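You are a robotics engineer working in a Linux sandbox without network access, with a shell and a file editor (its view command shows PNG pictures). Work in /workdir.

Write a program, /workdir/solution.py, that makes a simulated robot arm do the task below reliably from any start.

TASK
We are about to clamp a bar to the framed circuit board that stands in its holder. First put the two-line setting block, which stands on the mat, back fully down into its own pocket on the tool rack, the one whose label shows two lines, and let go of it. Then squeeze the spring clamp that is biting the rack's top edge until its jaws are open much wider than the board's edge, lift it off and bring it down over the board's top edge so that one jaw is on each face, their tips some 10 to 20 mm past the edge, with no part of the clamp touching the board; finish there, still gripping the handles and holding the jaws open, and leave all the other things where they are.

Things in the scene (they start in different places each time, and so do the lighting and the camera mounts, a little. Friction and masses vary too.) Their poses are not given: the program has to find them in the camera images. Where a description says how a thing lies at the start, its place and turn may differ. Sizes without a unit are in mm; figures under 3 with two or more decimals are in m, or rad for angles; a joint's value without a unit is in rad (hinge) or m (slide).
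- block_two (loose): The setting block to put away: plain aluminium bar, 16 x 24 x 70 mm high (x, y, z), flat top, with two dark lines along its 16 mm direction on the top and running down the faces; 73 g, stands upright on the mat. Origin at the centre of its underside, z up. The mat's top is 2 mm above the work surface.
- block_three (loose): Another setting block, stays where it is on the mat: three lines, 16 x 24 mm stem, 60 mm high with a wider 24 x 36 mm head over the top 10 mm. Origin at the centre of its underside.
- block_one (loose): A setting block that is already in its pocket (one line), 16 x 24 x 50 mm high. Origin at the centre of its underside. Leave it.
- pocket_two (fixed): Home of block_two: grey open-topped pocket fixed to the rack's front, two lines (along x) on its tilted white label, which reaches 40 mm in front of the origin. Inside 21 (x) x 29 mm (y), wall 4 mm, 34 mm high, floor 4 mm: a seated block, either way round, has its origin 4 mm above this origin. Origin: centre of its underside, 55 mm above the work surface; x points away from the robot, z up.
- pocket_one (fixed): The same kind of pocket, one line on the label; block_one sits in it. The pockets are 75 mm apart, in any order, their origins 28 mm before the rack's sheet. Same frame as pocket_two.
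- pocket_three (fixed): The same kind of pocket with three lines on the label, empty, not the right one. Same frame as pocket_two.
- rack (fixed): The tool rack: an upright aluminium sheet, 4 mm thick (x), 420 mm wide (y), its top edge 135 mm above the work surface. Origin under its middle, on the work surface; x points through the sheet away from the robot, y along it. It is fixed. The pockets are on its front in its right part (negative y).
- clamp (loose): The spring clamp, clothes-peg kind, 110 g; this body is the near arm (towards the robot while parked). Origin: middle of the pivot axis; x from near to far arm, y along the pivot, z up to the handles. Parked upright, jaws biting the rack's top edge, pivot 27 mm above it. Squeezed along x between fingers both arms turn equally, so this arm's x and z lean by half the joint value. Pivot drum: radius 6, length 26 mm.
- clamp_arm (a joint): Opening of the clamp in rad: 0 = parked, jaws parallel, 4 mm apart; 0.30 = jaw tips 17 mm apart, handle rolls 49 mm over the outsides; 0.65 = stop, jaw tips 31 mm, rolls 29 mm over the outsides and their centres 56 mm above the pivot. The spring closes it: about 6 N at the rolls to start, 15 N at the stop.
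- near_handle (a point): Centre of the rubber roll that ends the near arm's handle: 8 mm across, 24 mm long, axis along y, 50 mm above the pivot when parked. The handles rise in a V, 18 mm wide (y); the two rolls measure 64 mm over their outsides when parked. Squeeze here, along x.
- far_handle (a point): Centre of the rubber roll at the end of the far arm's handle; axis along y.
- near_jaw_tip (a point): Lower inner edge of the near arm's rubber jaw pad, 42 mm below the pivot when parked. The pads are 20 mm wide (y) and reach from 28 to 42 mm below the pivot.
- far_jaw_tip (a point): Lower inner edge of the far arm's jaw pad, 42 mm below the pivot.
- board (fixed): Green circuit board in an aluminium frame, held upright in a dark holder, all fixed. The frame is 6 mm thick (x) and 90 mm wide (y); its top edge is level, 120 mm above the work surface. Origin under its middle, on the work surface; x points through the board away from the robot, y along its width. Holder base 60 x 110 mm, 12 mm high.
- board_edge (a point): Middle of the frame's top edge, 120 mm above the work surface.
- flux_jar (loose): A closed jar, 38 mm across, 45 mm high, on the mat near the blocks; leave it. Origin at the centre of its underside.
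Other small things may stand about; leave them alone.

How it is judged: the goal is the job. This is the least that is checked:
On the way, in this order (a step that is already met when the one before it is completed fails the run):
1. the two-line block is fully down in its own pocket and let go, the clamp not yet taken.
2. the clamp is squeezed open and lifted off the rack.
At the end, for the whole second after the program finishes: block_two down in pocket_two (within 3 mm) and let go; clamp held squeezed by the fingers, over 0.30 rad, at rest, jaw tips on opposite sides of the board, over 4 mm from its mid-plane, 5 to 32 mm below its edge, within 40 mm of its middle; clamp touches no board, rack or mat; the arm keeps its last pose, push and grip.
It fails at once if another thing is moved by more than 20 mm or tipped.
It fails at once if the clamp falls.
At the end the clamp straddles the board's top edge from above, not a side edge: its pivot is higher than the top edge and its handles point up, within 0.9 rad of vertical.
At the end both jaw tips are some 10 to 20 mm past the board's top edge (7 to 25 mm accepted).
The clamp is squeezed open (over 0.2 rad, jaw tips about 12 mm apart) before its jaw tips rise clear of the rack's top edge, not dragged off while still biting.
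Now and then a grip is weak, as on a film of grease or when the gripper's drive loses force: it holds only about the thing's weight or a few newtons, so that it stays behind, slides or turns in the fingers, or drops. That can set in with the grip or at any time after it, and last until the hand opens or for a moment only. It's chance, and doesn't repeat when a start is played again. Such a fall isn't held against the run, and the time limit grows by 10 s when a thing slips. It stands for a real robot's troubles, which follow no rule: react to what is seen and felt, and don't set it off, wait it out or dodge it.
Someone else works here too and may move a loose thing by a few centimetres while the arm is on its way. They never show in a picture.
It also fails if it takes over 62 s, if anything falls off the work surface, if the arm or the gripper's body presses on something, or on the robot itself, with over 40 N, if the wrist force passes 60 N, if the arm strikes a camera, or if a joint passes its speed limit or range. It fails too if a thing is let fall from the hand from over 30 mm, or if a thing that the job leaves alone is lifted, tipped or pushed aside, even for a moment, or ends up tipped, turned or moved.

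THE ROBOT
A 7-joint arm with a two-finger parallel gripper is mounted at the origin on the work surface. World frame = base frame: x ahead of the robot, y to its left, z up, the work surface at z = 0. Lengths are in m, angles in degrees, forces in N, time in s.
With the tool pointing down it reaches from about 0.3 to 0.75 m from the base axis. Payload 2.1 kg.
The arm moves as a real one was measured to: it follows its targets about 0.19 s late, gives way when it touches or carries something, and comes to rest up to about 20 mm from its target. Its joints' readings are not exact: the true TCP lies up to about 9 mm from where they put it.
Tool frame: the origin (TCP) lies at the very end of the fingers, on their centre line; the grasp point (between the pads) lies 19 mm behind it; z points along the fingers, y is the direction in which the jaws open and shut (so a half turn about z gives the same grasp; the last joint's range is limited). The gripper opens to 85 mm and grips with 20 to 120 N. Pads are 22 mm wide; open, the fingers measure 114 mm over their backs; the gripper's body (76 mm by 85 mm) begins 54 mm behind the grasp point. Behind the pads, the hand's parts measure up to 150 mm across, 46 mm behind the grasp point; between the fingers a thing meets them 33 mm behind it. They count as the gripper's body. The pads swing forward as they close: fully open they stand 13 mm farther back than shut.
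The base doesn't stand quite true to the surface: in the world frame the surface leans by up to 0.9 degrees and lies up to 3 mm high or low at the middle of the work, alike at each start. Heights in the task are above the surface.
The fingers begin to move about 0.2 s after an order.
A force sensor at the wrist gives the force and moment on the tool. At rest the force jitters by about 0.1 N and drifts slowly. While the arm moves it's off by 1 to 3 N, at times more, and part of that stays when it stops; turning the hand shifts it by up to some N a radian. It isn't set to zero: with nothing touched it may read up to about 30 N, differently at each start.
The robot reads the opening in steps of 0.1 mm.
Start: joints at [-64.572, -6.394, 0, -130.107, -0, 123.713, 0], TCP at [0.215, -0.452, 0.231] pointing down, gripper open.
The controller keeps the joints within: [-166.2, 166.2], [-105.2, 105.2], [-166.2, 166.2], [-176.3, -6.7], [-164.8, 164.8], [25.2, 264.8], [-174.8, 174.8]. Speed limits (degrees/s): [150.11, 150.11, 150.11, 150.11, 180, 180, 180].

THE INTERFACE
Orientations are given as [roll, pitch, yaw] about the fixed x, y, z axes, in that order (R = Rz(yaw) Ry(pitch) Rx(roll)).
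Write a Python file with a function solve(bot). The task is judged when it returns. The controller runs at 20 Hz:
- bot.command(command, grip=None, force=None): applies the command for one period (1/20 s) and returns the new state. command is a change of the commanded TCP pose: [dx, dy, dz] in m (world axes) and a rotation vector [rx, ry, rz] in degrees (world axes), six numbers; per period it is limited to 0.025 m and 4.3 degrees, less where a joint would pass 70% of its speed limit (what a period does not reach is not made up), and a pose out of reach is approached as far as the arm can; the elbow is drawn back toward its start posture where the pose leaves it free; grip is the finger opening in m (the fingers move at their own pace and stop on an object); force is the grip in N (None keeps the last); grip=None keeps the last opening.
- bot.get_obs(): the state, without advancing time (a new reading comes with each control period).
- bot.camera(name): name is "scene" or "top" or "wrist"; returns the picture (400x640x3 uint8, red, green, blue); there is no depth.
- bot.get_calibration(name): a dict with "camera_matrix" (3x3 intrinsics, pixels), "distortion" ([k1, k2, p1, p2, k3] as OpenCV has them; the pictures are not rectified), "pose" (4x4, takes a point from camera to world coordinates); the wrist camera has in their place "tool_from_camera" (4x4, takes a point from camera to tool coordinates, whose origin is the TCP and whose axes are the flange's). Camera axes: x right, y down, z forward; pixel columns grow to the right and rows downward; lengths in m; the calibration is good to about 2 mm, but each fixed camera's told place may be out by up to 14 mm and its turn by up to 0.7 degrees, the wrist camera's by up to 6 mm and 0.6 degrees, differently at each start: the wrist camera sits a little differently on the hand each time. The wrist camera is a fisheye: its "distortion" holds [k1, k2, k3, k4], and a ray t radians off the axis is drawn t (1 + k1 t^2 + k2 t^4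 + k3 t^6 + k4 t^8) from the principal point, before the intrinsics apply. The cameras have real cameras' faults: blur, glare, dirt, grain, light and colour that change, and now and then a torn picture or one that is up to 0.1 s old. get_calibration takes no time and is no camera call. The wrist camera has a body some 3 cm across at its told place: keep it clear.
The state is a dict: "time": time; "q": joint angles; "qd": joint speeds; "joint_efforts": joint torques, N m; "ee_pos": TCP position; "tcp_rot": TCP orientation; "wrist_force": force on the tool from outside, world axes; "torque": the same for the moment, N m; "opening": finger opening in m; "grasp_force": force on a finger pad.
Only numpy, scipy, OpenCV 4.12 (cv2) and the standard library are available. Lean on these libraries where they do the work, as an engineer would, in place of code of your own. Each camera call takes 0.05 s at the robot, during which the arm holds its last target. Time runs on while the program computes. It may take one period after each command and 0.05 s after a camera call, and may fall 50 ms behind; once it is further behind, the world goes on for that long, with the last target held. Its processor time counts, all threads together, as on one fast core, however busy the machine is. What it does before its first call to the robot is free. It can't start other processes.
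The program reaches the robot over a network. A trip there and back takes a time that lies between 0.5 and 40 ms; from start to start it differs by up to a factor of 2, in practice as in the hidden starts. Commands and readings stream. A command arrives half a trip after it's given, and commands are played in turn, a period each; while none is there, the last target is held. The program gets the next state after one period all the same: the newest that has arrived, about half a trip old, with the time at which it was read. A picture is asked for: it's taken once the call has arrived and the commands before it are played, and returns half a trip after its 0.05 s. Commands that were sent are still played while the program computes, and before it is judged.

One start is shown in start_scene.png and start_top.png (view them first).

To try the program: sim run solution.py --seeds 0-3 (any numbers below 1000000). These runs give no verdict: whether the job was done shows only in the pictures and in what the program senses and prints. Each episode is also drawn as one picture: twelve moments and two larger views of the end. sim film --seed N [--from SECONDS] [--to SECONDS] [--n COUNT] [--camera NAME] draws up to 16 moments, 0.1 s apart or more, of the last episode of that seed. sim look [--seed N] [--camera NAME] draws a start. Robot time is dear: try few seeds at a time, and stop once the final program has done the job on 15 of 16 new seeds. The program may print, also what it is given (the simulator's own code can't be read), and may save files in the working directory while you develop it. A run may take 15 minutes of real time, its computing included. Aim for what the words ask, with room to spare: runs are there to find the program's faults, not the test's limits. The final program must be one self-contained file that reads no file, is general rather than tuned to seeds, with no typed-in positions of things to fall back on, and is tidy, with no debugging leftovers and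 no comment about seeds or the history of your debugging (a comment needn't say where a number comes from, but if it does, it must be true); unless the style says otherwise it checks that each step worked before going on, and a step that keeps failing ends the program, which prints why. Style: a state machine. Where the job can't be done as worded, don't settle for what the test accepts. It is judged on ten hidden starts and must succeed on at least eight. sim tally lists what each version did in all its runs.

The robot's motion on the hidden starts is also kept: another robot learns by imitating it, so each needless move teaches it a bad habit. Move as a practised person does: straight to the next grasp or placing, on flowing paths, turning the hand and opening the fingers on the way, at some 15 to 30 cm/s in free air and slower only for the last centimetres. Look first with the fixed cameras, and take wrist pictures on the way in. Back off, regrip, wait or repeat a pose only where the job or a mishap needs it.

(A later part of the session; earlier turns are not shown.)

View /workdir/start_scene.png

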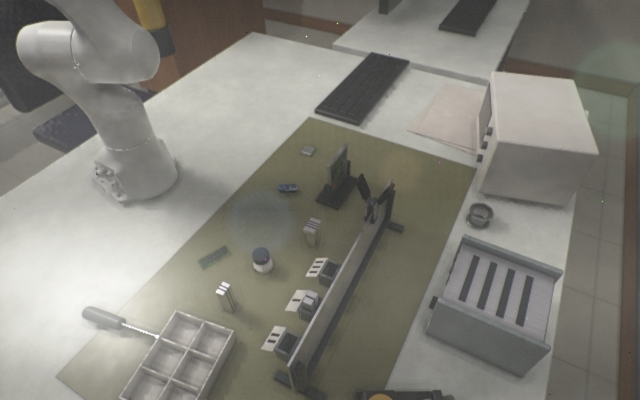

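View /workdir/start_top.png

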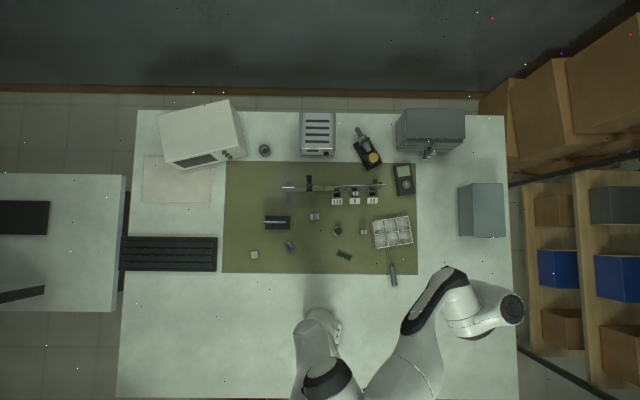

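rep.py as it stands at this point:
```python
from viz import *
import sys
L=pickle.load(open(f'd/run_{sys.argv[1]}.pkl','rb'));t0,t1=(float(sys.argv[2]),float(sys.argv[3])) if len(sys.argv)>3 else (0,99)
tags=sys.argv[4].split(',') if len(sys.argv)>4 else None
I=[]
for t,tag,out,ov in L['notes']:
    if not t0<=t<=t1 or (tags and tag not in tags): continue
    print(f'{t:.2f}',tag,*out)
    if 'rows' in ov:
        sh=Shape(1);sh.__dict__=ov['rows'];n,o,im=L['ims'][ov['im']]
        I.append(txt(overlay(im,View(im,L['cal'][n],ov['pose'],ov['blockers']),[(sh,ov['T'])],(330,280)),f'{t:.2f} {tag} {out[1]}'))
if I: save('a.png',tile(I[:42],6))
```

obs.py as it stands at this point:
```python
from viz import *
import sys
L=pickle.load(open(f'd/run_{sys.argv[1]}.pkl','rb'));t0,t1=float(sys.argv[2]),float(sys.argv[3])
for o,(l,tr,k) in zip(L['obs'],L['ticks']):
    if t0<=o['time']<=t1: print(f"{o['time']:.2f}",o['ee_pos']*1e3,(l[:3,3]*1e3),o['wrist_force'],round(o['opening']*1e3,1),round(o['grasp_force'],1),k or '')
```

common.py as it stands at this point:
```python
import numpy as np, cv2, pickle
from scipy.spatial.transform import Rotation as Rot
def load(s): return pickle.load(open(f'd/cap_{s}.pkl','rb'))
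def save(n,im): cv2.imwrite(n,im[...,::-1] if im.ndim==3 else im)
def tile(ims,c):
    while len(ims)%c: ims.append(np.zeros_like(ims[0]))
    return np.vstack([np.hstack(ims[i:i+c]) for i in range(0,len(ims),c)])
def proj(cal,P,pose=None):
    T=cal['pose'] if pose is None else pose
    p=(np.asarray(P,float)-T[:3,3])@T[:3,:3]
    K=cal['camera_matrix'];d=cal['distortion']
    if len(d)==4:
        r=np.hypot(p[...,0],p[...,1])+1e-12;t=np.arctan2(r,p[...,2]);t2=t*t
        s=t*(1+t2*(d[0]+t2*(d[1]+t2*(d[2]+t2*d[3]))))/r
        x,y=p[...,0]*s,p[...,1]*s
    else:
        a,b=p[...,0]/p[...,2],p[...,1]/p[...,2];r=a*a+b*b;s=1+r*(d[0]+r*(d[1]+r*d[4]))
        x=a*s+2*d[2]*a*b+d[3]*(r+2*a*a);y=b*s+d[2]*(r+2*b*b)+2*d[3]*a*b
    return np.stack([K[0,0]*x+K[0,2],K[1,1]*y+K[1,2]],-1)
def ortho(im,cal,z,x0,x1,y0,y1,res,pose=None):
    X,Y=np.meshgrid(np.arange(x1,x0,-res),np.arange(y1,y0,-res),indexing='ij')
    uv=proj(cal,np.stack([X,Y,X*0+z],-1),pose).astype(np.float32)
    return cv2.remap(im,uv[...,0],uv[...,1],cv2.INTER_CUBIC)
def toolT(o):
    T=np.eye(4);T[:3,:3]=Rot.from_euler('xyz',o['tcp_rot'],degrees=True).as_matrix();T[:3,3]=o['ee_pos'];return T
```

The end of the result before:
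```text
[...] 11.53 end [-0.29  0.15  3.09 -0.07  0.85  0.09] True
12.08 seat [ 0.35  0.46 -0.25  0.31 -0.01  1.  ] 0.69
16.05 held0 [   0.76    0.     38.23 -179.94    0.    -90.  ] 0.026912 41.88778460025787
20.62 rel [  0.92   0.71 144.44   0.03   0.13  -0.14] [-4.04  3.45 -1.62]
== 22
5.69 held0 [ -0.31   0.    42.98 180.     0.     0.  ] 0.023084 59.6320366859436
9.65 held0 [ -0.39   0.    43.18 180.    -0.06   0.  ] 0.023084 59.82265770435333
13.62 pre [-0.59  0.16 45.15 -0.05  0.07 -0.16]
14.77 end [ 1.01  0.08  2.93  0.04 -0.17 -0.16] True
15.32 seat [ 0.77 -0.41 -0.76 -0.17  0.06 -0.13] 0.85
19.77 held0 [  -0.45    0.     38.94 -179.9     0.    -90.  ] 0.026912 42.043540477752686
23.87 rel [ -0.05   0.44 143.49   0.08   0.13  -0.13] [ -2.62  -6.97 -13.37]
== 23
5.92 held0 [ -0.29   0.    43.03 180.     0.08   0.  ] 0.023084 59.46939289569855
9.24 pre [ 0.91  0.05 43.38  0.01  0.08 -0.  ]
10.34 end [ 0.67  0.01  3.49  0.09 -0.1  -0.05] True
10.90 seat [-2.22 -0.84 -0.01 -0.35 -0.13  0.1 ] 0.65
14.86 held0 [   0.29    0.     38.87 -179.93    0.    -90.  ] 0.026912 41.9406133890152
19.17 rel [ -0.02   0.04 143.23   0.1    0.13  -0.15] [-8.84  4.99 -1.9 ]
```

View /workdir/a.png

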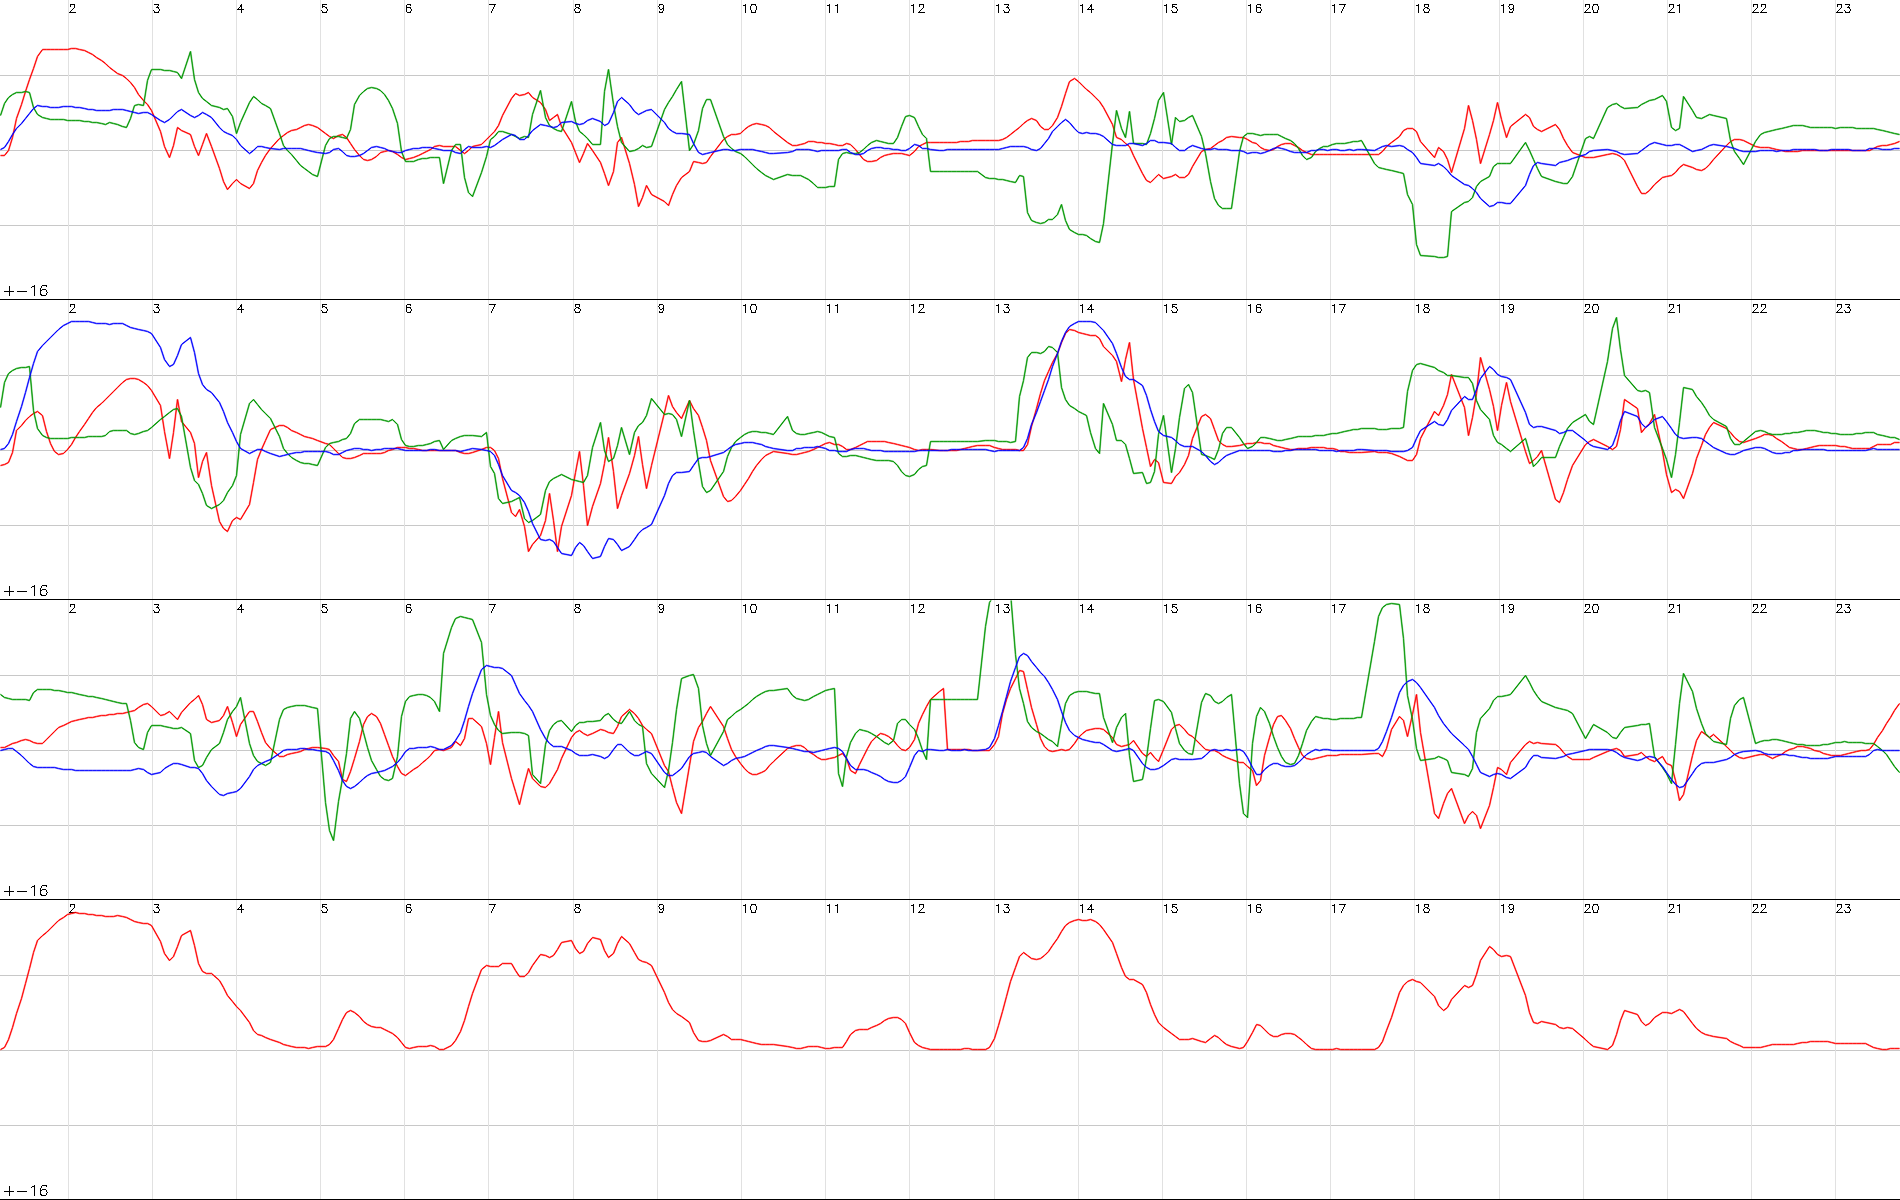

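```bash
cd /workdir; python3 rep.py 16 0 6; python3 obs.py 16 4.3 5; python3 obs.py 22 5.5 7.3;  python3 -c "
from common import *
L=pickle.load(open('d/run_16.pkl','rb'));I=[i for n,o,i in L['ims'] if n=='wrist' and o['time']<5.1]
save('b.png',cv2.resize(tile(I[-2:],2),None,fx=1.5,fy=1.5))"
```

View /workdir/b.png

```text
0.00 #   0.0 s  survey
0.00 mount [ 4.25  0.8  -4.59  0.05  0.02  0.07] 0.91
0.00 survey [594.94 -88.51   0.     0.     0.    -2.42] 0.72 [ 481.18 -149.37    1.8    -0.     -0.06   39.85] 0.5 [420. 245.   0.   0.   0.   0.] 0.46 [599.67  23.39 162.     0.     0.    -2.42] 0.52 [ 1.68 -2.   -2.06]
0.00 #   0.0 s  reach_block
2.38 block [ 481.18 -149.37    2.      0.      0.     39.85] 0.0
2.73 block [ 499.49 -158.85    2.04   -0.08   -0.05   41.15] 0.66
3.08 block [ 504.54 -155.97    1.31   -0.24   -0.12   41.93] 0.79
3.44 block [ 501.81 -158.13    0.91   -0.14   -0.04   40.58] 0.8
3.79 block [ 501.4  -159.99    1.25   -0.14   -0.02   40.31] 0.73
4.34 block [ 501.82 -158.03    1.07   -0.37   -0.1    40.36] 0.79
4.34 #   4.3 s  grip_block
4.79 #   4.8 s  reach_block
4.90 block [ 501.89 -157.48    1.27   -0.4    -0.07   40.24] 0.69
5.25 block [ 501.76 -157.77    1.21   -0.26   -0.06   40.04] 0.68
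5.80 block [ 501.66 -158.14    1.51   -0.26   -0.03   39.87] 0.76
5.80 #   5.8 s  grip_block
4.39 [ 503.05 -159.97   85.24] [ 501.33 -159.67   84.51] [ 3.7  -0.65  4.02] 43.0 0.0 
4.44 [ 502.83 -159.73   85.26] [ 501.33 -159.52   81.01] [ 3.63 -0.64  4.46] 43.0 0.0 
4.49 [ 502.98 -159.71   84.73] [ 501.35 -159.28   75.77] [ 3.88 -0.92  4.83] 43.0 0.0 
4.54 [ 502.95 -159.8    83.21] [ 501.36 -159.02   70.27] [ 4.42 -0.83  4.95] 43.0 0.0 
4.59 [ 502.69 -159.74   80.44] [ 501.38 -158.75   64.78] [ 3.97 -1.17  4.43] 43.0 0.0 
4.64 [ 502.11 -159.47   76.78] [ 501.39 -158.51   59.6 ] [ 3.3  -0.86  4.45] 43.0 0.0 
4.69 [ 501.47 -159.09   72.73] [ 501.41 -158.32   55.72] [ 3.79 -0.98  4.02] 43.0 0.0 
4.74 [ 501.33 -158.82   68.91] [ 501.41 -158.18   52.81] [-0.18  0.5  20.62] 43.0 9.1 
4.79 [ 502.14 -159.29   69.23] [ 501.41 -158.18   68.91] [-7.37  4.61 20.87] 43.0 10.1 
4.84 [ 501.78 -158.85   69.86] [ 501.42 -158.14   70.66] [-1.37 -0.53  9.1 ] 43.0 3.4 {'grip': 0.043000000000000003, 'force': None}
4.95 [ 501.35 -158.94   70.99] [ 501.44 -157.94   74.16] [ 3.83 -0.95  4.01] 43.0 0.0 
5.00 [ 501.92 -159.15   72.16] [ 501.46 -157.74   77.18] [ 3.81 -0.98  3.6 ] 43.0 0.0 
5.54 [458.94 -66.9   42.85] [459.14 -67.05  43.87] [ -2.48  -6.94 -11.92] 29.7 0.0 
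5.59 [459.07 -67.03  43.05] [459.14 -67.05  43.85] [-3.59 -6.21 -6.61] 23.1 61.1 
5.64 [459.44 -67.11  43.65] [459.14 -67.05  43.83] [ -2.55  -7.02 -12.52] 23.1 59.6 
5.69 [459.52 -67.14  43.77] [459.14 -67.05  43.82] [ -2.51  -7.17 -12.46] 23.1 59.6 
5.74 [459.48 -67.13  43.73] [459.15 -67.05  45.56] [ -2.56  -7.09 -12.76] 23.1 59.6 
5.85 [459.69 -67.29  44.07] [459.13 -67.06  49.04] [ -2.45  -7.13 -13.19] 23.3 45.2 
5.90 [460.   -67.42  44.8 ] [459.09 -67.09  54.28] [ -2.22  -6.98 -13.31] 23.5 25.1 
5.95 [459.79 -67.58  46.08] [459.02 -67.13  57.77] [ -2.75  -6.75 -13.78] 23.7 23.0 
6.00 [459.61 -67.78  48.29] [458.92 -67.19  59.51] [ -3.37  -6.75 -13.32] 23.7 22.6 
6.05 [460.14 -68.07  50.81] [458.8  -67.27  59.5 ] [ -2.36  -6.89 -12.34] 23.7 22.6 
6.10 [460.79 -68.26  52.62] [458.67 -67.34  57.74] [ -3.39  -7.14 -12.47] 23.7 22.6 
6.15 [461.24 -68.29  53.36] [458.55 -67.42  54.22] [ -2.48  -6.95 -11.97] 23.7 22.6 
6.20 [460.87 -68.22  52.95] [458.46 -67.47  50.48] [ -2.46  -6.98 -12.58] 23.7 22.6 
6.25 [460.06 -68.11  51.8 ] [458.4  -67.51  47.67] [ -2.55  -6.75 -12.88] 23.7 22.6 
6.30 [459.22 -68.    50.38] [458.35 -67.54  45.57] [ -2.6   -7.03 -12.87] 23.7 22.6 
6.35 [458.57 -67.81  49.26] [458.32 -67.56  43.99] [ -2.77  -7.09 -13.19] 23.7 22.6 
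6.40 [458.22 -67.52  48.65] [458.29 -67.58  42.8 ] [ -2.73  -6.93 -13.31] 23.7 22.6 
6.45 [458.12 -67.34  48.43] [458.27 -67.59  41.91] [ -2.71  -7.05 -12.76] 23.7 22.6 
6.50 [458.11 -67.25  48.29] [458.25 -67.6   41.25] [ -2.66  -6.96 -12.86] 23.7 22.6 
6.55 [458.31 -67.27  48.  ] [458.24 -67.6   40.75] [ -2.82  -6.94 -12.82] 23.7 22.6 
6.60 [458.61 -67.35  47.37] [458.23 -67.61  40.37] [ -2.44  -7.08 -12.55] 23.7 22.6 
6.65 [458.87 -67.45  46.33] [458.23 -67.61  40.09] [ -2.54  -7.27 -12.69] 23.7 22.6 
6.70 [459.   -67.53  44.94] [458.22 -67.62  39.88] [ -2.56  -6.9  -12.68] 23.7 22.6 
6.75 [458.92 -67.56  43.3 ] [458.22 -67.62  39.88] [ -2.77  -7.06 -12.93] 23.7 22.6 {'grip': 0.043000000000000003, 'force': None}
6.80 [458.96 -67.52  41.91] [458.22 -67.62  39.88] [-3.26 -6.78 -9.92] 23.7 22.7 
6.85 [459.12 -67.42  41.18] [458.22 -67.62  39.88] [ -2.68  -7.08 -10.33] 23.7 22.6 
6.90 [459.21 -67.36  40.91] [458.22 -67.62  39.88] [ -2.96  -6.86 -10.24] 23.7 22.6 
6.95 [459.17 -67.34  40.8 ] [458.22 -67.62  39.88] [ -2.42  -6.87 -11.95] 29.6 0.0 
7.00 [459.02 -67.42  40.58] [458.22 -67.62  39.88] [ -2.51  -7.04 -11.94] 37.0 0.0 
7.05 [458.93 -67.51  40.39] [458.22 -67.62  39.88] [ -2.63  -6.87 -12.14] 42.6 0.0 
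7.10 [458.86 -67.6   40.21] [458.22 -67.62  39.88] [ -2.65  -7.04 -12.01] 43.0 0.0 
7.15 [458.79 -67.72  40.07] [458.22 -67.62  39.88] [ -2.68  -6.98 -11.92] 43.0 0.0 
7.20 [458.75 -67.81  39.96] [458.22 -67.62  39.88] [ -2.75  -7.02 -12.05] 43.0 0.0 
7.25 [458.69 -67.86  39.88] [458.26 -67.59  41.63] [ -2.72  -7.   -12.07] 43.0 0.0 {'grip': 0.043000000000000003, 'force': None}
```

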